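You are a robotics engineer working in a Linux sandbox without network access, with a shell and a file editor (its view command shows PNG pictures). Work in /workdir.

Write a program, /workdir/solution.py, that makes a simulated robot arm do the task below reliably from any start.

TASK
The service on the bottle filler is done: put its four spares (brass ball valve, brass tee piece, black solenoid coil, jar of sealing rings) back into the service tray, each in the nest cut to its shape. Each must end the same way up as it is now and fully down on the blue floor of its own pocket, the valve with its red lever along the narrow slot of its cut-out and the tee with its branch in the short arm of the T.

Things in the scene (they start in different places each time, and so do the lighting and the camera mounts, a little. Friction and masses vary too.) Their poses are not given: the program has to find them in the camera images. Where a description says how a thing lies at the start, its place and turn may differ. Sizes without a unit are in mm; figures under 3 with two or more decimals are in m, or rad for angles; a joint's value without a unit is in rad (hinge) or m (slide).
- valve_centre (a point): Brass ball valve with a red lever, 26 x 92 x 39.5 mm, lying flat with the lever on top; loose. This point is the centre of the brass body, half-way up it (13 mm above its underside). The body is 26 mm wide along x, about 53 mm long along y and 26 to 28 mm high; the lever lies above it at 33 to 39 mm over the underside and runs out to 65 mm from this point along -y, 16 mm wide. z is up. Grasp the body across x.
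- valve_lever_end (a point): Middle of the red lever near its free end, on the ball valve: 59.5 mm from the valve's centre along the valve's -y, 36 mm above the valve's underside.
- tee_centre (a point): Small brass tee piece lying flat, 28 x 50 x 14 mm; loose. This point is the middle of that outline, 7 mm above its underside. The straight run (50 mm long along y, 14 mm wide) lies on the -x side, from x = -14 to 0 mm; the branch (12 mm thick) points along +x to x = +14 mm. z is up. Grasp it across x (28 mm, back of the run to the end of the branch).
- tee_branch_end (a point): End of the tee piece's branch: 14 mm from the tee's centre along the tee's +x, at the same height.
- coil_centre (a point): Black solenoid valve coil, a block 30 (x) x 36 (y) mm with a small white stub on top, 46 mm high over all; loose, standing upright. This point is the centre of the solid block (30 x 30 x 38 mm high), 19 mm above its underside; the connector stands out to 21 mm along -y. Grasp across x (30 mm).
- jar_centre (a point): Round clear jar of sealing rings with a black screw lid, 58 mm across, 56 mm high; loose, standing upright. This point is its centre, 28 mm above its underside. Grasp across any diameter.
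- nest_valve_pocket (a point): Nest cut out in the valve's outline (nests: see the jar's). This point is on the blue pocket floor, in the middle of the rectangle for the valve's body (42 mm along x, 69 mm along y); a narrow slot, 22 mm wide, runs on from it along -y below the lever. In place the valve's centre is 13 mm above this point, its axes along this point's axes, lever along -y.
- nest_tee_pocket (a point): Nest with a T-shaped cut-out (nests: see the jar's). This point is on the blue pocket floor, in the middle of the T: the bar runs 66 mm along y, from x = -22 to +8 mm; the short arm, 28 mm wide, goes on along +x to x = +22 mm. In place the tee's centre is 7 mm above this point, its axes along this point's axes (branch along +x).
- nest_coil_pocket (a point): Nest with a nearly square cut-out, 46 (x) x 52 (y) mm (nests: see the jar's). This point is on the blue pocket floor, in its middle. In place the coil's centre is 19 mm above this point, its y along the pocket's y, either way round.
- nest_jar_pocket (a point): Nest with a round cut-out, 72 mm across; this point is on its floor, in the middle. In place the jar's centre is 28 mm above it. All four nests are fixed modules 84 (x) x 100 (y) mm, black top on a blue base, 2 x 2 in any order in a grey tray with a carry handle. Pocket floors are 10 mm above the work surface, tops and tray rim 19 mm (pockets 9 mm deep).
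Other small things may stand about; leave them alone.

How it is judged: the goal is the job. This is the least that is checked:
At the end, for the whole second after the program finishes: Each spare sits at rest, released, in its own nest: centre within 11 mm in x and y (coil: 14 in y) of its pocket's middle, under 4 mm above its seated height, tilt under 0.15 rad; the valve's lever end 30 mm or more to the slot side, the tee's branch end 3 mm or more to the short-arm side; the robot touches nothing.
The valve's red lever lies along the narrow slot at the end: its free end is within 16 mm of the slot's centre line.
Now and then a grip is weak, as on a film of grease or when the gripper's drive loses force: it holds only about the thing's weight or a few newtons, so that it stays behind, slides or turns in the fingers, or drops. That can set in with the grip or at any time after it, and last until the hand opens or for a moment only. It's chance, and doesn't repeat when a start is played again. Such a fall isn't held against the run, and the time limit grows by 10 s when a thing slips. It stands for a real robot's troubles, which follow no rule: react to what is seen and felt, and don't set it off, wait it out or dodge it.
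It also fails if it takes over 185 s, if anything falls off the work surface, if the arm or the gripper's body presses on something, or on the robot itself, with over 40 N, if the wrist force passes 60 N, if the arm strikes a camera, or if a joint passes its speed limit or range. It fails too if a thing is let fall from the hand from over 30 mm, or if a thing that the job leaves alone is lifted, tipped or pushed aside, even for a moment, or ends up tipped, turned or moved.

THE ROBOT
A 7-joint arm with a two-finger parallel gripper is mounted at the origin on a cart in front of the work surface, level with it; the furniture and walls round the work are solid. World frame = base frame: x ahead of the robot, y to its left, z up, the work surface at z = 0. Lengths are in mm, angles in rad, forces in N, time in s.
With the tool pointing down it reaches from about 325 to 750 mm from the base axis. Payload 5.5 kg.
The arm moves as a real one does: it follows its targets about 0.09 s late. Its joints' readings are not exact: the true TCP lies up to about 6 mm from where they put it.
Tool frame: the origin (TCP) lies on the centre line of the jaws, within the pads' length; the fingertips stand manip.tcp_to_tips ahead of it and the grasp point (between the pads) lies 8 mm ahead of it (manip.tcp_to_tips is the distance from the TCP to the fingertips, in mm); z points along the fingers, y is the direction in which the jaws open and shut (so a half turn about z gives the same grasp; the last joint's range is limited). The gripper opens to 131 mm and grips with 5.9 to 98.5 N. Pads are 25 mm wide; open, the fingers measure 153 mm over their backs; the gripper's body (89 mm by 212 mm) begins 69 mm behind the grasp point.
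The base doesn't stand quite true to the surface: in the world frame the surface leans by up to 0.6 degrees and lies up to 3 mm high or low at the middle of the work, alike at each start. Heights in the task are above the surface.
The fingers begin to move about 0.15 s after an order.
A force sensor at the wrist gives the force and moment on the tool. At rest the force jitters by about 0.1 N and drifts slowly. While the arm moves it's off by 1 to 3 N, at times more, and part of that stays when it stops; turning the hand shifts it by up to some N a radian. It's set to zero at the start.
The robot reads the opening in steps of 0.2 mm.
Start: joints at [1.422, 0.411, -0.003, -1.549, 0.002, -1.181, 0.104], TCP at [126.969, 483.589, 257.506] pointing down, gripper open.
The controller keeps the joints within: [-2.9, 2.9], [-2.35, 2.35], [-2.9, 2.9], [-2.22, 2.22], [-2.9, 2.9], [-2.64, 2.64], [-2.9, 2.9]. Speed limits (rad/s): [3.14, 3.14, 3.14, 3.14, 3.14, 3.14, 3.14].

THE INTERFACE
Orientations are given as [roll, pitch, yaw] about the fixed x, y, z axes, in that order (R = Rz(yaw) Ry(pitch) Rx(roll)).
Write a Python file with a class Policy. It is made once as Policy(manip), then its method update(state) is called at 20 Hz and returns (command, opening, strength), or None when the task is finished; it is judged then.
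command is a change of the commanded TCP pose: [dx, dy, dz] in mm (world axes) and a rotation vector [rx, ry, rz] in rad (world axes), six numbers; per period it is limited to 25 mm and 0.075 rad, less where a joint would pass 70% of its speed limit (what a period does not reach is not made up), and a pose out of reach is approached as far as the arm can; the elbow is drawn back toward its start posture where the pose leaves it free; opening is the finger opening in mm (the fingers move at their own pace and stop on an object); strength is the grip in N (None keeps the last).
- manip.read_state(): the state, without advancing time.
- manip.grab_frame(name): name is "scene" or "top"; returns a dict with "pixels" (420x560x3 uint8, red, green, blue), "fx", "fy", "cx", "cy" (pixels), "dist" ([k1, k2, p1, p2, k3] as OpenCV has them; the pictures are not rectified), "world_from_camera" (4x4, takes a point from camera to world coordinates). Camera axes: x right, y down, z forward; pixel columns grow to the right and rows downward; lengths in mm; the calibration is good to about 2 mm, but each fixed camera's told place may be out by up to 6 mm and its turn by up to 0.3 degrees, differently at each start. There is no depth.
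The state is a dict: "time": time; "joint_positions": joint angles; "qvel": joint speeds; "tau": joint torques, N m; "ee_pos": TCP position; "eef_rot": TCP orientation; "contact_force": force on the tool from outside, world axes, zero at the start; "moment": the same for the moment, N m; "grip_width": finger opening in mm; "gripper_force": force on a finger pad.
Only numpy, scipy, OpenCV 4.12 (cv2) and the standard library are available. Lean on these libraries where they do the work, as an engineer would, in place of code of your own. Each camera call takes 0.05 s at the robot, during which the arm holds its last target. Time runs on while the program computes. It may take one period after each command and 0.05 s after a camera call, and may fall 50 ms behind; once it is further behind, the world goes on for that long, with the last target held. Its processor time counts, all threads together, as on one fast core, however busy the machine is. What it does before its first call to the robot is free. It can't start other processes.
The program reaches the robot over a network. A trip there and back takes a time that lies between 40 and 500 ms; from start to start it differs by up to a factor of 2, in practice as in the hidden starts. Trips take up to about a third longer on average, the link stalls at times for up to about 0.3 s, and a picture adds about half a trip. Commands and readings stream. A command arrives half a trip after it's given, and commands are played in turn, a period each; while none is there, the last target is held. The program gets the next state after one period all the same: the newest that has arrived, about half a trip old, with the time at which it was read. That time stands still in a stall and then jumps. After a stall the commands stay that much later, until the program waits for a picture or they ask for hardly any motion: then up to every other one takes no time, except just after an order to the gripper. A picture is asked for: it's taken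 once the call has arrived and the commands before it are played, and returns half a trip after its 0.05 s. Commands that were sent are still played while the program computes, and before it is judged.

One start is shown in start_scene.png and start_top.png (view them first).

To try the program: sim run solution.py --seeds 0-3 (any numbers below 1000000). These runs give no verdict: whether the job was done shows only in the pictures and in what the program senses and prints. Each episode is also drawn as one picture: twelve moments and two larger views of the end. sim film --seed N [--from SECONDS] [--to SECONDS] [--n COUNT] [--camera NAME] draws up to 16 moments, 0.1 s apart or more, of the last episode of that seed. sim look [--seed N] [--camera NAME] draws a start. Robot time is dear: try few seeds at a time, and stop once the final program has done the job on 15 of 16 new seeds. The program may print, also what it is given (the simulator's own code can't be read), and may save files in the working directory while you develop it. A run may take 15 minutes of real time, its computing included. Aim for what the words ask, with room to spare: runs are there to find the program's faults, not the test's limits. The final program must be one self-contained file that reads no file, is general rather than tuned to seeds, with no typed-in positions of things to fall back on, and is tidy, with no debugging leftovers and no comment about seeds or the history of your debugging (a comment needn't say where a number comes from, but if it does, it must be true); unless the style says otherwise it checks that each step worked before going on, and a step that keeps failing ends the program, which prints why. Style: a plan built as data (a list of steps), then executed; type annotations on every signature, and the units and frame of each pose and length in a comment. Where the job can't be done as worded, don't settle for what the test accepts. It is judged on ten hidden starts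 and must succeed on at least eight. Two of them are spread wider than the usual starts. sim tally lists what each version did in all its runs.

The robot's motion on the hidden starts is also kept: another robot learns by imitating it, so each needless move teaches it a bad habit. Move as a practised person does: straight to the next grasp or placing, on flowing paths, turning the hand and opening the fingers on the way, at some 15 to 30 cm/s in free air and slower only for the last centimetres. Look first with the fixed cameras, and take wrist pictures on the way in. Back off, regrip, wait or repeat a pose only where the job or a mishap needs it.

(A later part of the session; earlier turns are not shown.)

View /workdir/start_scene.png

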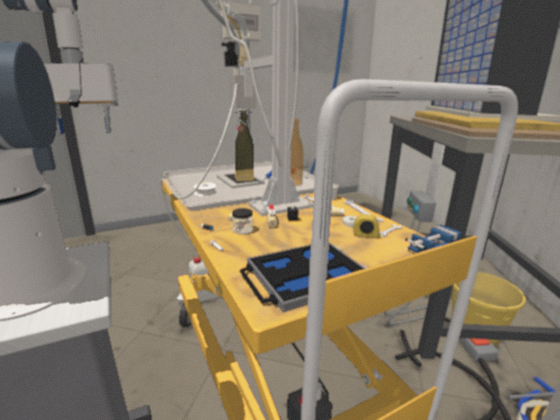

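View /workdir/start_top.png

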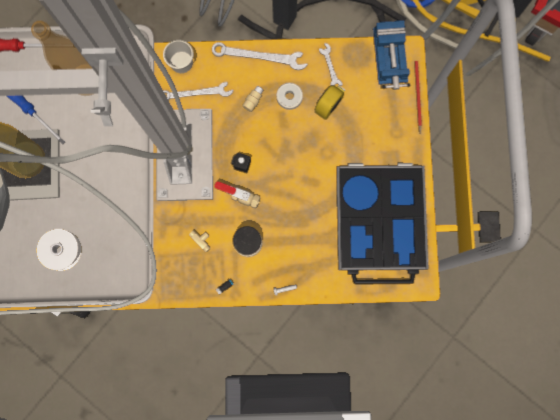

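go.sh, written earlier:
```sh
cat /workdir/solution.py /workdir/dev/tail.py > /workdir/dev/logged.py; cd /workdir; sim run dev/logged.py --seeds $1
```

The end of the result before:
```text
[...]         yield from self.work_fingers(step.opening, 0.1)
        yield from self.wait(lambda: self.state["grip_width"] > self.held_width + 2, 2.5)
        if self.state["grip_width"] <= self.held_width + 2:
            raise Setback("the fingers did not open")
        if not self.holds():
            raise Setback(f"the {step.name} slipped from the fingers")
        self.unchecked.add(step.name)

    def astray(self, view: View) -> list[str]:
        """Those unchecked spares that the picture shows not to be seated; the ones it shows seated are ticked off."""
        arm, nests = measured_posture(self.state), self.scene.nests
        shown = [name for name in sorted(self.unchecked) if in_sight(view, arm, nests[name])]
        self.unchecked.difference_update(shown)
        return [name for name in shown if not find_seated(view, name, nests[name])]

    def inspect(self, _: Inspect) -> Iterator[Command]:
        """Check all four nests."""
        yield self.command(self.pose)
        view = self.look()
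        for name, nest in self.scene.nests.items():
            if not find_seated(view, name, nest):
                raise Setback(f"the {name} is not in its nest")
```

```bash
cd /workdir && cat solution.py | head -650
```

```bash
cd /workdir && sed -n '650,1300p' solution.py
```

```bash
cd /workdir && cat dev/go.sh; ls dev; cat dev/tail.py 2>/dev/null; sim tally
```

```text
"""Put the bottle filler's four spares back into their nests in the service tray.

The top camera finds the spares and the pockets. One picture of the hand, taken above the first
spare, ties the camera to the arm. The job is then planned as a list of steps and executed. A step
that fails makes the arm stand clear, look again and plan what is left.

Units are mm, rad, N and s. "World" is the arm's base frame, with z counted from the work surface.
A "hand pose" is [x, y, z, yaw, pitch, roll]: the point midway between the fingertips in the world,
and the tool's orientation [pi + roll, pitch, yaw]. Pitch leans the hand about the line its jaws move
along, roll across it; both are 0 unless the arm needs them to keep off the furniture.
"""

from __future__ import annotations

import itertools
from collections import Counter
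from collections.abc import Callable, Iterator, Sequence
from dataclasses import dataclass, replace
from typing import Any

import cv2
import numpy as np
from scipy.optimize import least_squares
from scipy.spatial.transform import Rotation

Array = np.ndarray
State = dict[str, Any]
Command = tuple[Array, float, float]  # TCP change (mm, rad, world axes), opening (mm), grip (N)

cv2.setNumThreads(1)

# ------------------------------------------------------------------------------------- the cell

PERIOD = 0.05  # s
START_TCP = np.array([126.969, 483.589, 257.506])  # mm, base frame: the controller's first target
START_YAW = 1.3148  # rad
JOINT_AXES = np.array([[0, 0, 1], [0, 1, 0], [0, 0, 1], [0, -1, 0], [0, 0, 1], [0, -1, 0], [0, 0, 1]], float)
# mm, from each joint to the next, in the frame of the link between them
LINKS = np.array([[0, 0, 355.4], [0, 119.4, 0], [0, 0, 436.3], [0, -97.7, 0], [0, 0, 349.4], [0, -74.2, 0], [0, 0, 365.2]])
TIPS = 19.0  # mm from the TCP to the fingertips, along the tool's z
PAD_HALF = 12.5  # mm, half a pad's width
BODY_HALF = np.array([28.1, 106.1])  # mm, half the gripper's body along the tool's x and y
BODY_CORNER = 11.2  # mm, radius of the body's corners
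BODY_SPAN = (-71.0, -179.0)  # mm, the body's ends along the tool's z, from the TCP
# The surface in the arm's own readings, measured by touch: base z = this . [1, x, y], mm
SURFACE = np.array([0.867, -0.00367, -0.00539])
WORK_AREA = np.array([[350.0, -305.0], [790.0, 285.0]])  # mm, world xy corners of the area searched
POCKET_FLOOR = 10.0  # mm, world z
TRAY_TOP = 19.0  # mm, world z

# Hand poses from which the top camera sees the whole table, the tray, and the hand over bare table
CLEAR_OF_TABLE = np.array([290.0, 205.0, 150.0, 0.0, 0.0, 0.0])
CLEAR_OF_TRAY = np.array([420.0, 100.0, 120.0, 0.0, 0.0, 0.0])
HAND_IN_VIEW = np.array([460.0, 130.0, 100.0, 0.0, 0.0, 0.0])

SPEED = 280.0  # mm/s in free air
TURN_SPEED = 1.35  # rad/s
GRIP_FORCE = 13.0  # N: low enough that a spare slides in the fingers before the wrist is overloaded
EMPTY = 4.0  # mm: fingers closer than this hold nothing
KNOCK_FORCE = 30.0  # N at the wrist that stop a move
HAZARD_COST = 3.0  # s per mm by which the robot's margin reaches into the furniture
HEIGHT_COST = 0.025  # s per mm that a spare is carried higher than the tray calls for
TRIES = 4  # setbacks of one kind that end the program


class Setback(Exception):
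    """A step did not work; looking again and replanning may mend it."""


class Impossible(Exception):
    """The job cannot go on."""


# ------------------------------------------------------------------------------------- geometry


def box(x0: float, x1: float, y0: float, y1: float) -> Array:
    """Corners of a rectangle, mm."""
    return np.array([[x0, y0], [x1, y0], [x1, y1], [x0, y1]], float)


def disc(radius: float) -> Array:
    """Corners of a polygon that stands in for a circle, mm."""
    angle = (np.arange(32) + 0.5) * np.pi / 16
    return radius * np.stack([np.cos(angle), np.sin(angle)], 1)


def turn(yaw: float) -> Array:
    """The 2x2 rotation by yaw, rad."""
    return np.array([[np.cos(yaw), -np.sin(yaw)], [np.sin(yaw), np.cos(yaw)]])


def wrap(angle: Array | float, period: float = 2 * np.pi) -> Array | float:
    """The angle, rad, brought within half a period of zero."""
    return (angle + period / 2) % period - period / 2


def unit(vectors: Array) -> Array:
    """The vectors (..., n) scaled to length 1."""
    return vectors / np.linalg.norm(vectors, axis=-1, keepdims=True)


def ramp(value: Array, zero: float, one: float) -> Array:
    """0 at zero, 1 at one, clipped beyond."""
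    return np.clip((value - zero) / (one - zero), 0, 1)


def tool_frames(poses: Array) -> tuple[Array, Rotation]:
    """TCP positions (mm, base frame) and tool orientations of hand poses (..., 6)."""
    rotation = Rotation.from_euler("xyz", poses[..., :2:-1] + [np.pi, 0, 0])
    tips = poses[..., :3].copy()
    tips[..., 2] += SURFACE[0] + tips[..., :2] @ SURFACE[1:]
    return tips - rotation.apply([0, 0, TIPS]), rotation


@dataclass(frozen=True)
class Prism:
    """An upright convex piece of a thing as the camera sees it, in the thing's own frame."""

    outline: Array  # mm, xy corners
    low: float  # mm above the thing's underside
    high: float  # mm above the thing's underside
    shade: float = 1.0  # pieces of unlike shade show an edge between them


@dataclass(frozen=True)
class Spot:
    """Where an upright thing is."""

    xy: Array  # mm, world
    yaw: float  # rad, world
    base: float  # mm, world z of its underside
    score: float = 1.0  # how well its edges matched the picture, 0 to 1

    def at(self, points: Array) -> Array:
        """World xy, mm, of points (..., 2), mm in the thing's own frame."""
        return self.xy + points @ turn(self.yaw).T


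def block(spot: Spot, corners: Array, height: float, rounding: float = 0.0) -> Array:
    """An obstacle [x, y, yaw, half x, half y, rounding, low z, high z] (mm, rad, world).

    corners bound it in the spot's frame, mm; rounding, mm, is added all round.
    """
    half = np.ptp(corners, axis=0) / 2
    return np.r_[spot.at(corners.min(0) + half), spot.yaw, half, rounding, spot.base, spot.base + height]


def gaps(points: Array, blocks: Array) -> tuple[Array, Array]:
    """Level and upright distance, mm, from world points (..., 3) to each block; negative inside."""
    dx, dy = points[..., 0, None] - blocks[:, 0], points[..., 1, None] - blocks[:, 1]
    cos, sin = np.cos(blocks[:, 2]), np.sin(blocks[:, 2])
    level = corner_distance(abs(dx * cos + dy * sin) - blocks[:, 3], abs(dy * cos - dx * sin) - blocks[:, 4])
    return level - blocks[:, 5], np.maximum(blocks[:, 6] - points[..., 2, None], points[..., 2, None] - blocks[:, 7])


def corner_distance(a: Array, b: Array) -> Array:
    """Signed distance, mm, to a corner, from the signed distances to its two sides."""
    return np.hypot(np.maximum(a, 0), np.maximum(b, 0)) + np.minimum(np.maximum(a, b), 0)


def intrusion(centres: Array, radii: Array, blocks: Array) -> float:
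    """How deep, mm, spheres (world centres (..., n, 3), radii (n), mm) reach into the blocks."""
    return float((radii[:, None] - corner_distance(*gaps(centres, blocks))).max(initial=0))


def fixture(x0: float, x1: float, y0: float, y1: float, z0: float, z1: float) -> Array:
    """A block between bounds in mm, world."""
    return block(Spot(np.zeros(2), 0.0, z0), box(x0, x1, y0, y1), z1 - z0)


# The cell's fixed furniture, for the arm to keep off
FURNITURE = np.array([
    fixture(646, 695, 176, 600, 0, 900),  # filler post and what it carries
    fixture(606, 735, 178, 225, 0, 80),  # its gussets
    block(Spot(np.array([440.0, -354.0]), 0.0, 0.0), box(0, 0, 0, 0), 383, 13),  # upright of the cart's handle
    fixture(440, 860, -367, -341, 356, 384),  # its top bar
    fixture(440, 840, -361, -352, 0, 97),  # its plate
])
LOW_FURNITURE = np.array([
    fixture(576, 765, 138, 253, 0, 12),  # the post's foot plate
    fixture(365, 900, 258, 700, 0, 19),  # the filler's drip tray
])
# mm, world: points along the filler's hoses, which are avoided where that costs little
HOSES = np.array([fixture(x - 15, x + 15, y - 10, y + 10, z - 30, z + 30) for x, y, z in [
    (396, 267, 65), (427, 245, 115), (471, 237, 186), (514, 262, 249), (556, 311, 319),
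    (572, 227, 484), (579, 206, 430), (600, 225, 348), (615, 195, 268)]])

# ------------------------------------------------------------------------------------- the camera


class View:
    """One picture of the top camera."""

    def __init__(self, frame: dict[str, Any], error: Array) -> None:
        """error is how far, mm in world xy, the camera's told place is out."""
        pose = np.asarray(frame["world_from_camera"], float)
        self.pixels = frame["pixels"].astype(np.float32)
        self.eye = pose[:3, 3] - np.r_[error, 0]  # mm, world
        self.axes = pose[:3, :3]
        self.matrix = np.array([[frame["fx"], 0, frame["cx"]], [0, frame["fy"], frame["cy"]], [0, 0, 1]])
        self.dist = np.asarray(frame["dist"], float)

    def project(self, points: Array) -> Array:
        """Pixels (..., 2) of world points (..., 3), mm."""
        local = (points.reshape(-1, 3) - self.eye) @ self.axes
        pixels, _ = cv2.projectPoints(local, np.zeros(3), np.zeros(3), self.matrix, self.dist)
        return pixels.reshape(*points.shape[:-1], 2).astype(np.float32)

    def onto(self, points: Array, level: float) -> Array:
        """World xy, mm, at which world points (..., 3) appear on the plane z = level."""
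        return self.eye[:2] + (points[..., :2] - self.eye[:2]) * (self.eye[2] - level) / (self.eye[2] - points[..., 2:])

    def plan(self, corner: Array, size: Sequence[int], level: float) -> Array:
        """The plane z = level at 1 px per mm: columns along world x and rows along world y from corner, mm."""
        step = 20  # mm between points that are projected; the rest is interpolated
        x, y = (corner[i] + np.arange(-1, size[i] // step + 2) * step + (step - 1) / 2 for i in (0, 1))
        grid = self.project(np.stack(np.broadcast_arrays(x, y[:, None], level), -1))
        grid = cv2.resize(grid, None, fx=step, fy=step)[step:step + size[1], step:step + size[0]]
        return cv2.remap(self.pixels, grid, None, cv2.INTER_CUBIC, borderMode=cv2.BORDER_REPLICATE).clip(1, 255)

    def work_plan(self, level: float) -> Array:
        """The plan of the whole work area on the plane z = level, mm."""
        return self.plan(WORK_AREA[0], np.ptp(WORK_AREA, axis=0).astype(int), level)


def sample(image: Array, pixels: Array) -> Array:
    """The image's values at pixels (m, n, 2)."""
    return cv2.remap(image, pixels.astype(np.float32), None, cv2.INTER_LINEAR)


def ring(radius: int, thickness: int = 1) -> Array:
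    """A circular kernel, radius in px; filled if thickness is -1."""
    return cv2.circle(np.zeros((2 * radius + 1,) * 2, np.uint8), (radius, radius), radius, 1, thickness)


def coolness(image: Array) -> Array:
    """Blue against red, -1 to 1: much the same in light and shade."""
    return (image[..., 2] - image[..., 0]) / (image[..., 2] + image[..., 0] + 1)


def yellowness(image: Array) -> Array:
    """1 on the bare table, 0 on grey, black and blue things."""
    return ramp(coolness(image), -0.1, -0.25)


def edge_field(image: Array, faint: float) -> Array:
    """Edge directions as doubled angles (2 channels), of about unit length where steeper than faint per px."""
    gx, gy = (np.atleast_3d(cv2.Sobel(image, cv2.CV_32F, dx, 1 - dx, scale=1 / 8)) for dx in (1, 0))
    xx, yy, xy = (gx * gx).sum(2), (gy * gy).sum(2), (gx * gy).sum(2)
    return np.dstack([xx - yy, 2 * xy]) / (cv2.dilate(xx + yy, np.ones((5, 5))) + faint**2)[..., None]


def model_edges(drawing: Array) -> Array:
    """The edge field of a drawing with shades from 0 to 1, scaled so that a perfect match scores 1."""
    edges = edge_field(cv2.GaussianBlur(drawing, (0, 0), 1.3), 0.08)
    return edges / (edges**2).sum()


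def draw(view: View, prisms: Sequence[Prism], spot: Spot, corner: Array, size: Sequence[int], level: float) -> Array:
    """The prisms at spot as View.plan would show them: their shades on a ground of 0."""
    fine = 2
    image = np.zeros((size[1] * fine, size[0] * fine), np.float32)
    for prism in prisms:
        xy = spot.at(prism.outline)
        solid = np.column_stack([np.vstack([xy, xy]), spot.base + np.repeat([prism.low, prism.high], len(xy))])
        pixels = ((view.onto(solid, level) - corner + 0.5) * fine - 0.5) * 16
        cv2.fillConvexPoly(image, cv2.convexHull(pixels.round().astype(np.int32)), prism.shade, shift=4)
    return cv2.resize(image, tuple(size), interpolation=cv2.INTER_AREA)


@dataclass(frozen=True)
class Shape:
    """What a thing looks like from above."""

    prisms: tuple[Prism, ...]
    mark: tuple[float, float, float]  # mm, own frame: the point of it that its colours give away
    tint: Callable[[Array], Array] = np.asarray  # turns a picture into the one whose edges are matched


def fit(view: View, shape: Shape, seen: Array, base: float, yaws: Array, reach: int = 6) -> Spot:
    """Match a shape's edges to the picture.

    Its mark appears within reach (mm) of the world point seen (mm); its underside is at world
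    z = base (mm); its yaw is near one of yaws (rad).
    """
    mark, level = np.array(shape.mark[:2]), base + shape.mark[2]
    anchor = view.onto(seen, level)
    half = int(max(np.linalg.norm(prism.outline - mark, axis=1).max() for prism in shape.prisms)) + 12
    edges = edge_field(shape.tint(view.plan(anchor - half - reach, (2 * (half + reach),) * 2, level)), 2.0)

    def match(yaw: float) -> Spot:
        spot = Spot(anchor - turn(yaw) @ mark, yaw, base)
        model = model_edges(draw(view, shape.prisms, spot, anchor - half, (2 * half,) * 2, level))
        scores = cv2.resize(cv2.matchTemplate(edges, model, cv2.TM_CCORR), None, fx=3, fy=3, interpolation=cv2.INTER_CUBIC)
        _, score, _, shift = cv2.minMaxLoc(scores)
        return Spot(spot.xy + (np.array(shift) - 1) / 3 - reach, wrap(yaw), base, score)

    best = max(map(match, yaws), key=lambda spot: spot.score)
    if len(yaws) == 1 or best.score < 0.35:
        return best
    return max(map(match, best.yaw + np.arange(-4, 5) * 0.02), key=lambda spot: spot.score)


def patches(mask: Array, least: float, most: float) -> list[Array]:
    """Outlines (mm, world xy) of the patches of least to most mm2 in a mask of the work plan."""
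    contours, _ = cv2.findContours(mask.astype(np.uint8), cv2.RETR_LIST, cv2.CHAIN_APPROX_SIMPLE)
    return [(c[:, 0] + WORK_AREA[0]).astype(np.float32) for c in contours if least <= -cv2.contourArea(c, True) <= most]


def centre_and_axis(outline: Array) -> tuple[Array, float]:
    """Centroid (mm) and direction of the long axis (rad) of an outline."""
    m = cv2.moments(outline)
    return np.array([m["m10"], m["m01"]]) / m["m00"], np.arctan2(2 * m["mu11"], m["mu20"] - m["mu02"]) / 2


def peaks(cue: Array, level: float, least: float) -> list[Array]:
    """World points, mm, of the highest peaks over least in a cue made of the work plan at level, away from its border."""
< truncated lines 319-364 >
...   yield seen, np.zeros(1)


def pocket(centroid: tuple[float, float], *outlines: Array) -> Shape:
    """The blue that shows of a pocket's floor; centroid and outlines in mm, in the pocket's frame."""
    return Shape(tuple(Prism(outline, 4, 5) for outline in outlines), (*centroid, 4.5), lambda image: 200 * coolness(image))


# ------------------------------------------------------------------------------------- the spares


@dataclass(frozen=True)
class Grasp:
    """A way to hold a spare, in the spare's own frame."""

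    yaw: float  # rad, of the hand: pi/2 closes the jaws along x, 0 along y
    point: tuple[float, float]  # mm, xy midway between the pads
    width: float  # mm between the jaws
    roll: float = 0.0  # rad, of the hand
    price: float = 0.0  # s, what the planner charges for it


@dataclass(frozen=True)
class Spare:
    """A spare and its nest. Lengths are in mm in the spare's own frame, z from its underside."""

    shape: Shape
    sight: Callable[[View], Sightings]
    match: float  # least edge score at which it counts as found
    pocket: Shape
    bulk: Array  # xy corners of the box that holds it
    rounding: float  # added all round that box
    height: float
    grasps: tuple[Grasp, ...]  # the first is the usual one; the others serve where the hand has no room for that
    tips: float  # z of the fingertips when it is held
    lead: float  # the pads bear this far above the fingertips
    seat: tuple[float, float]  # xy of its origin in the pocket's frame that leaves most room all round
    symmetry: float  # rad: it fits its nest again when turned by this; 0 if round

    def block(self, spot: Spot) -> Array:
        """The spare at spot, as an obstacle."""
        return block(spot, self.bulk, self.height, self.rounding)


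SPARES = {
    "valve": Spare(
        Shape((Prism(box(-12, 12, -26.5, 26.5), 10, 20, 0.3), Prism(box(-8, 8, -22, 9), 36, 37, 1.0),
               Prism(box(-8, 8, -65, -22), 35, 38, 0.7)), (0, -43.5, 38)),
        sight_valve, 0.5, pocket((0, -7), box(-20.5, 20.5, -34, 34), box(-10.5, 10.5, -57, -33)),
        bulk=box(-13, 13, -65, 27), rounding=0, height=39.5, tips=7.5, lead=7, seat=(0, 0), symmetry=2 * np.pi,
        grasps=(*(Grasp(np.pi / 2, (0, 0), 26, roll, 30 * abs(roll)) for roll in (0, -0.08, 0.08, -0.15, 0.15)),
                *(Grasp(np.pi / 2, (0, along), 26, price=1.5) for along in (-8, 8)))),
    "tee": Spare(
        Shape((Prism(box(-13, -1, -17, 17), 7, 8), Prism(box(-11.7, -2.3, -24.3, 24.3), 7, 8),
               Prism(box(-7, 13.3, -4.7, 4.7), 7, 8)), (-5, 0, 8), lambda image: image * np.float32([0.5, 0.5, 1])),
        sight_tee, 0.62, pocket((-3.4, 0), box(-21.5, 7.5, -32.3, 32.3), box(7, 21.5, -13.3, 13.3)),
        bulk=box(-14, 14, -25, 25), rounding=0, height=14, tips=4.5, lead=10, seat=(0, 0), symmetry=2 * np.pi,
        grasps=(Grasp(np.pi / 2, (0, 0), 28), Grasp(0, (-7, 0), 50, price=4))),
    "coil": Spare(
        Shape((Prism(box(-14.7, 14.7, -14.7, 14.7), 0, 38), Prism(box(-10, 10, -21, -14), 6, 30),
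               Prism(disc(5.5), 42, 46, 0.0)), (0, 0, 45)),
        sight_coil, 0.45, pocket((0, 0), box(-22.5, 22.5, -25.3, 25.3)),
        bulk=box(-15, 15, -21, 15), rounding=0, height=46, tips=18, lead=10, seat=(0, 3), symmetry=np.pi,
        grasps=(Grasp(np.pi / 2, (0, 0), 30), Grasp(0, (0, -3), 36, price=4))),
    "jar": Spare(
        Shape((Prism(disc(27.8), 53, 56),), (0, 0, 56)),
        sight_jar, 0.54, pocket((0, 0), disc(35.3)),
        bulk=box(0, 0, 0, 0), rounding=29, height=56, tips=28, lead=18, seat=(0, 0), symmetry=0,
        grasps=(Grasp(0, (0, 0), 56.5),)),
}


@dataclass(frozen=True)
class Scene:
    """What is where, by the spares' names."""

    nests: dict[str, Spot]
    loose: dict[str, Spot]
    seated: dict[str, Spot]
    clutter: Array  # blocks: small things to leave alone

    def shifted(self, by: Array) -> Scene:
        """The scene moved by a world xy, mm."""
        moved = [{name: replace(spot, xy=spot.xy + by) for name, spot in spots.items()}
                 for spots in (self.nests, self.loose, self.seated)]
        return Scene(*moved, self.clutter + np.pad(by, (0, 6)))

    def obstacles(self, without: str | None = None) -> Array:
        """Blocks for everything on the table, the tray first, but for the spare named."""
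        spares = [SPARES[name].block(spot) for name, spot in (self.loose | self.seated).items() if name != without]
        return np.vstack([tray_blocks(self.nests), LOW_FURNITURE, self.clutter, *spares])


def tray_blocks(nests: dict[str, Spot]) -> Array:
    """The tray and its carry handle, as blocks."""
    yaw = nests["valve"].yaw
    middle = np.mean([nest.xy for nest in nests.values()], 0) - turn(yaw) @ [0, 2.6]  # the valve's pocket is off centre
    tray = Spot(middle, yaw, 0.0)
    return np.array([block(tray, box(-88, 88, -104, 104), TRAY_TOP), block(tray, box(-62, 62, -133, -104), 16)])


def find_nests(view: View) -> dict[str, Spot]:
    """The four pockets, while they are empty."""
    level = (POCKET_FLOOR + TRAY_TOP) / 2
    cool = coolness(view.work_plan(level))
    floor = np.quantile(cool, 0.98)
    core = (cool > floor - 0.05).astype(np.uint8)
    top = np.median(cool[cv2.dilate(core, ring(16, -1)) > cv2.dilate(core, ring(8, -1))])
    blue = [centre_and_axis(outline) for outline in patches(cool > 0.45 * floor + 0.55 * top, 1400, 5000)]
    if len(blue) < len(SPARES):
        raise Setback("the tray's four pockets are not in sight")
    nests: dict[str, Spot] = {}
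    for name, spare in SPARES.items():
        ways = np.array([0, np.pi] if spare.symmetry > np.pi else [0])
        fits = [fit(view, spare.pocket, np.r_[centre, level], POCKET_FLOOR,
                    ways + (nests["valve"].yaw if nests else axis + np.pi / 2)) for centre, axis in blue]
        best = int(np.argmax([spot.score for spot in fits]))
        if fits[best].score < 0.4:
            raise Setback(f"the {name}'s pocket is not in sight")
        nests[name] = fits[best]
        del blue[best]
    return nests


def find_seated(view: View, name: str, nest: Spot) -> Spot | None:
    """The spare, if it is down in its nest the right way round."""
    spare = SPARES[name]
    mark = np.array(spare.shape.mark[:2])
    fits = []
    for way in np.arange(0, 6, spare.symmetry or 6):
        wanted = replace(nest, yaw=nest.yaw + way)
        seen = np.r_[wanted.at(spare.seat + mark), POCKET_FLOOR + spare.shape.mark[2]]
        yaws = wanted.yaw + (np.array([-0.12, 0, 0.12]) if spare.symmetry else np.zeros(1))
        fits.append((fit(view, spare.shape, seen, POCKET_FLOOR, yaws, reach=12), wanted))
    spot, wanted = max(fits, key=lambda pair: pair[0].score)
    off = (spot.xy - wanted.at(np.array(spare.seat))) @ turn(nest.yaw)  # mm, pocket's frame
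    mark_aside = ((spot.at(mark) - nest.xy) @ turn(nest.yaw))[0]  # mm; on the valve the mark is the lever
    inside = np.linalg.norm(off, np.inf if spare.symmetry else 2) < 9 and (name != "valve" or abs(mark_aside) < 10)
    window = nest.xy - 70, (140, 140), POCKET_FLOOR
    hides_floor = np.median(coolness(view.plan(*window))[draw(view, spare.shape.prisms, spot, *window) > 0.25]) < 0.12
    return spot if inside and hides_floor and spot.score > 0.4 else None


def support(spot: Spot, nests: dict[str, Spot]) -> float:
    """World z, mm, of the underside of a spare that lies at spot: on the table, on the tray, or in or astride a pocket."""
    if gaps(np.r_[spot.xy, 0], tray_blocks(nests)[:1])[0][0] > 0:
        return 0.0
    pockets = [nest.at(prism.outline).astype(np.float32) for name, nest in nests.items() for prism in SPARES[name].pocket.prisms]
    sunk = [any(cv2.pointPolygonTest(outline, tuple(point), False) > 0 for outline in pockets)
            for point in spot.at(box(-11, 11, -15, 15))]
    return TRAY_TOP - (TRAY_TOP - POCKET_FLOOR) * float(np.mean(sunk))


def find_loose(view: View, name: str, nests: dict[str, Spot], taken: Sequence[Array]) -> Spot:
    """The spare, upright on the table or on the tray, and not inside the blocks taken."""
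    spare = SPARES[name]
    best = Spot(np.zeros(2), 0.0, 0.0, 0.0)
    for seen, yaws in spare.sight(view):
        if len(taken) and gaps(seen, np.array(taken))[0].min() < 0:
            continue
        spot = fit(view, spare.shape, seen, 0.0, yaws)
        if base := support(spot, nests):
            spot = fit(view, spare.shape, seen, base, yaws)
        best = max(best, spot, key=lambda found: found.score)
        if best.score > spare.match + 0.12:
            break
    if best.score < spare.match:
        raise Setback(f"the {name} is not to be seen standing the right way up")
    return best


def find_clutter(view: View, known: Array) -> Array:
    """Blocks for the small things on the table that are not among the known blocks."""
    image = view.work_plan(8)
    found = []
    for outline in patches(cv2.morphologyEx(yellowness(image), cv2.MORPH_OPEN, ring(2, -1)) < 0.5, 100, 1200):
        centre, (along, across), degrees = cv2.minAreaRect(outline)
        if max(along, across) < 70 and gaps(np.r_[centre, 0], known)[0].min() > 8:
            corners = box(-along, along, -across, across) / 2
            found.append(block(Spot(np.array(centre), np.radians(degrees), 0.0), corners, min(along, across)))
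    return np.array(found).reshape(-1, 8)


def survey(view: View, nests: dict[str, Spot] | None) -> Scene:
    """Everything on the table; the nests are looked for if they are not known yet."""
    seated = {name: spot for name, nest in (nests or {}).items() if (spot := find_seated(view, name, nest))}
    nests = nests or find_nests(view)
    taken = [SPARES[name].block(spot) for name, spot in seated.items()]
    loose = {}
    for name in SPARES:
        if name not in seated:
            loose[name] = find_loose(view, name, nests, taken)
            taken.append(SPARES[name].block(loose[name]))
    return Scene(nests, loose, seated, find_clutter(view, np.vstack([tray_blocks(nests), *taken])))


# ------------------------------------------------------------------------------------- the arm


@dataclass(frozen=True)
class Posture:
    """Where the arm's parts are: mm, base frame. Each field may hold many postures (n, 3)."""

    elbow: Array  # upper end of the forearm
    wrist: Array  # where the wrist's axis crosses the tool's
    wrist_axis: Array  # unit vector from there to the forearm's lower end
    tcp: Array
    tool: Rotation

    @property
    def forearm_end(self) -> Array:
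        """Lower end of the forearm, mm, base frame."""
        return self.wrist - LINKS[5, 1] * self.wrist_axis


def measured_posture(state: State) -> Posture:
    """The arm's posture from its joints' readings."""
    frame, origins = np.eye(3), [np.zeros(3)]
    for step, link in zip(Rotation.from_rotvec(JOINT_AXES * np.reshape(state["joint_positions"], (7, 1))).as_matrix(), LINKS):
        frame = frame @ step
        origins.append(origins[-1] + frame @ link)
    return Posture(origins[4], origins[6], unit(origins[5] - origins[6]), origins[7], Rotation.from_euler("xyz", state["eef_rot"]))


def expected_posture(poses: Array, swivel: Array | float = 0.0) -> Posture:
    """The arm's posture at hand poses (..., 6), the elbow swung out of its resting plane by swivel, rad."""
    tcp, tool = tool_frames(poses)
    approach = tool.apply([0, 0, 1])
    wrist = tcp - LINKS[6, 2] * approach
    upper, fore = LINKS[2, 2], LINKS[4, 2]
    axis = unit(np.cross([0, 0, 1], wrist))
    for _ in range(2):
        reach = wrist - LINKS[5, 1] * axis - LINKS[0]
        span = np.linalg.norm(reach, axis=-1, keepdims=True)
        out = reach / span
        left = unit(np.cross([0, 0, 1], out))
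        cosine = np.clip((fore**2 + span**2 - upper**2) / (2 * fore * span), -1, 1)
        raised = np.cos(swivel) * np.cross(out, left) + np.sin(swivel) * left
        forearm = cosine * out - np.sqrt(1 - cosine**2) * raised + (LINKS[1, 1] + LINKS[3, 1]) / -span * left
        axis = unit(np.cross(forearm, approach))
    return Posture(wrist - LINKS[5, 1] * axis - fore * forearm, wrist, axis, tcp, tool)


def hand_spheres(poses: Array, opening: float) -> tuple[Array, Array]:
    """Spheres that cover the hand with a margin, at hand poses (n, 6): world centres (n, m, 3) and radii (m), mm."""
    side = opening / 2 + 5.5
    spheres = np.array(
        [(x, y, z, 8.0) for x in (-7, 7) for y in (-side, side) for z in (-5.5, -22, -45)]  # fingers
        + [(x, y, z, 19.0) for x in (-17, 17) for y in (-95, -70, -35, 35, 70, 95) for z in (-101, -187)]  # body
        + [(0, y, z, 19.0) for y in (-95, 95) for z in (-101, -187)]
        + [(-48, 0, -92, 26.0)])  # camera bracket; all in mm from the fingertips, tool axes
    axes = tool_frames(poses)[1].as_matrix()
    return poses[:, None, :3] + spheres[:, :3] @ axes.transpose(0, 2, 1), spheres[:, 3]


def arm_hazard(poses: Array, opening: float, swing: Array | float = 0.25) -> tuple[float, float]:
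    """How deep, mm, the robot's margin reaches into the furniture (or beyond its reach), and into the hoses.

    The elbow is taken to be anywhere from a little to the right to swing (rad, for each hand pose) to the left.
    """
    swivels = np.r_[np.full(len(poses), -0.25), np.broadcast_to(swing, len(poses))]
    arm = expected_posture(np.vstack([poses, poses]), swivels[:, None])
    up = -arm.tool.apply([0, 0, 1])
    ahead = np.cross(arm.wrist_axis, up)
    rim = arm.wrist + 128 * arm.wrist_axis
    centres = np.stack([rim + 35 * (np.cos(a) * ahead + np.sin(a) * up) for a in np.arange(8) * np.pi / 4]
                       + [arm.wrist + along * arm.wrist_axis for along in (15, 55, 92)]
                       + [arm.forearm_end + share * (arm.elbow - arm.forearm_end) for share in (0.2, 0.35, 0.5)], 1)
    robot = [(centres, np.repeat([26.0, 61.0, 68.0], [8, 3, 3])), hand_spheres(poses, opening)]
    span = np.linalg.norm(arm.forearm_end - LINKS[0], axis=1)
    depth = max(span.max() - 770, 362 - span.min(), *(intrusion(*part, FURNITURE) for part in robot))
    return depth, max(intrusion(*part, HOSES) for part in robot)


def arm_mask(view: View, arm: Posture) -> Array:
    """The pixels that the arm and the hand's camera bracket cover, with a margin."""

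    def tube(a: Array, b: Array, radius: float) -> Array:
        rim = disc(radius) @ np.linalg.svd((b - a)[None])[2][1:]
        return np.vstack([a + rim, b + rim])

    left = unit(np.cross([0, 0, 1], arm.wrist - arm.elbow))
    solids = [tube(arm.wrist - 28 * arm.wrist_axis, arm.wrist + 145 * arm.wrist_axis, 52),
              tube(arm.elbow, arm.forearm_end, 64), tube(arm.elbow - 45 * left, arm.elbow + 185 * left, 80),
              tube(arm.wrist, arm.tcp + arm.tool.apply([0, 0, BODY_SPAN[1]]), 42),
              arm.tcp + arm.tool.apply(list(itertools.product((-25, -68), (-22, 30), (-50, -180))))]
    mask = np.zeros(view.pixels.shape[:2], np.uint8)
```

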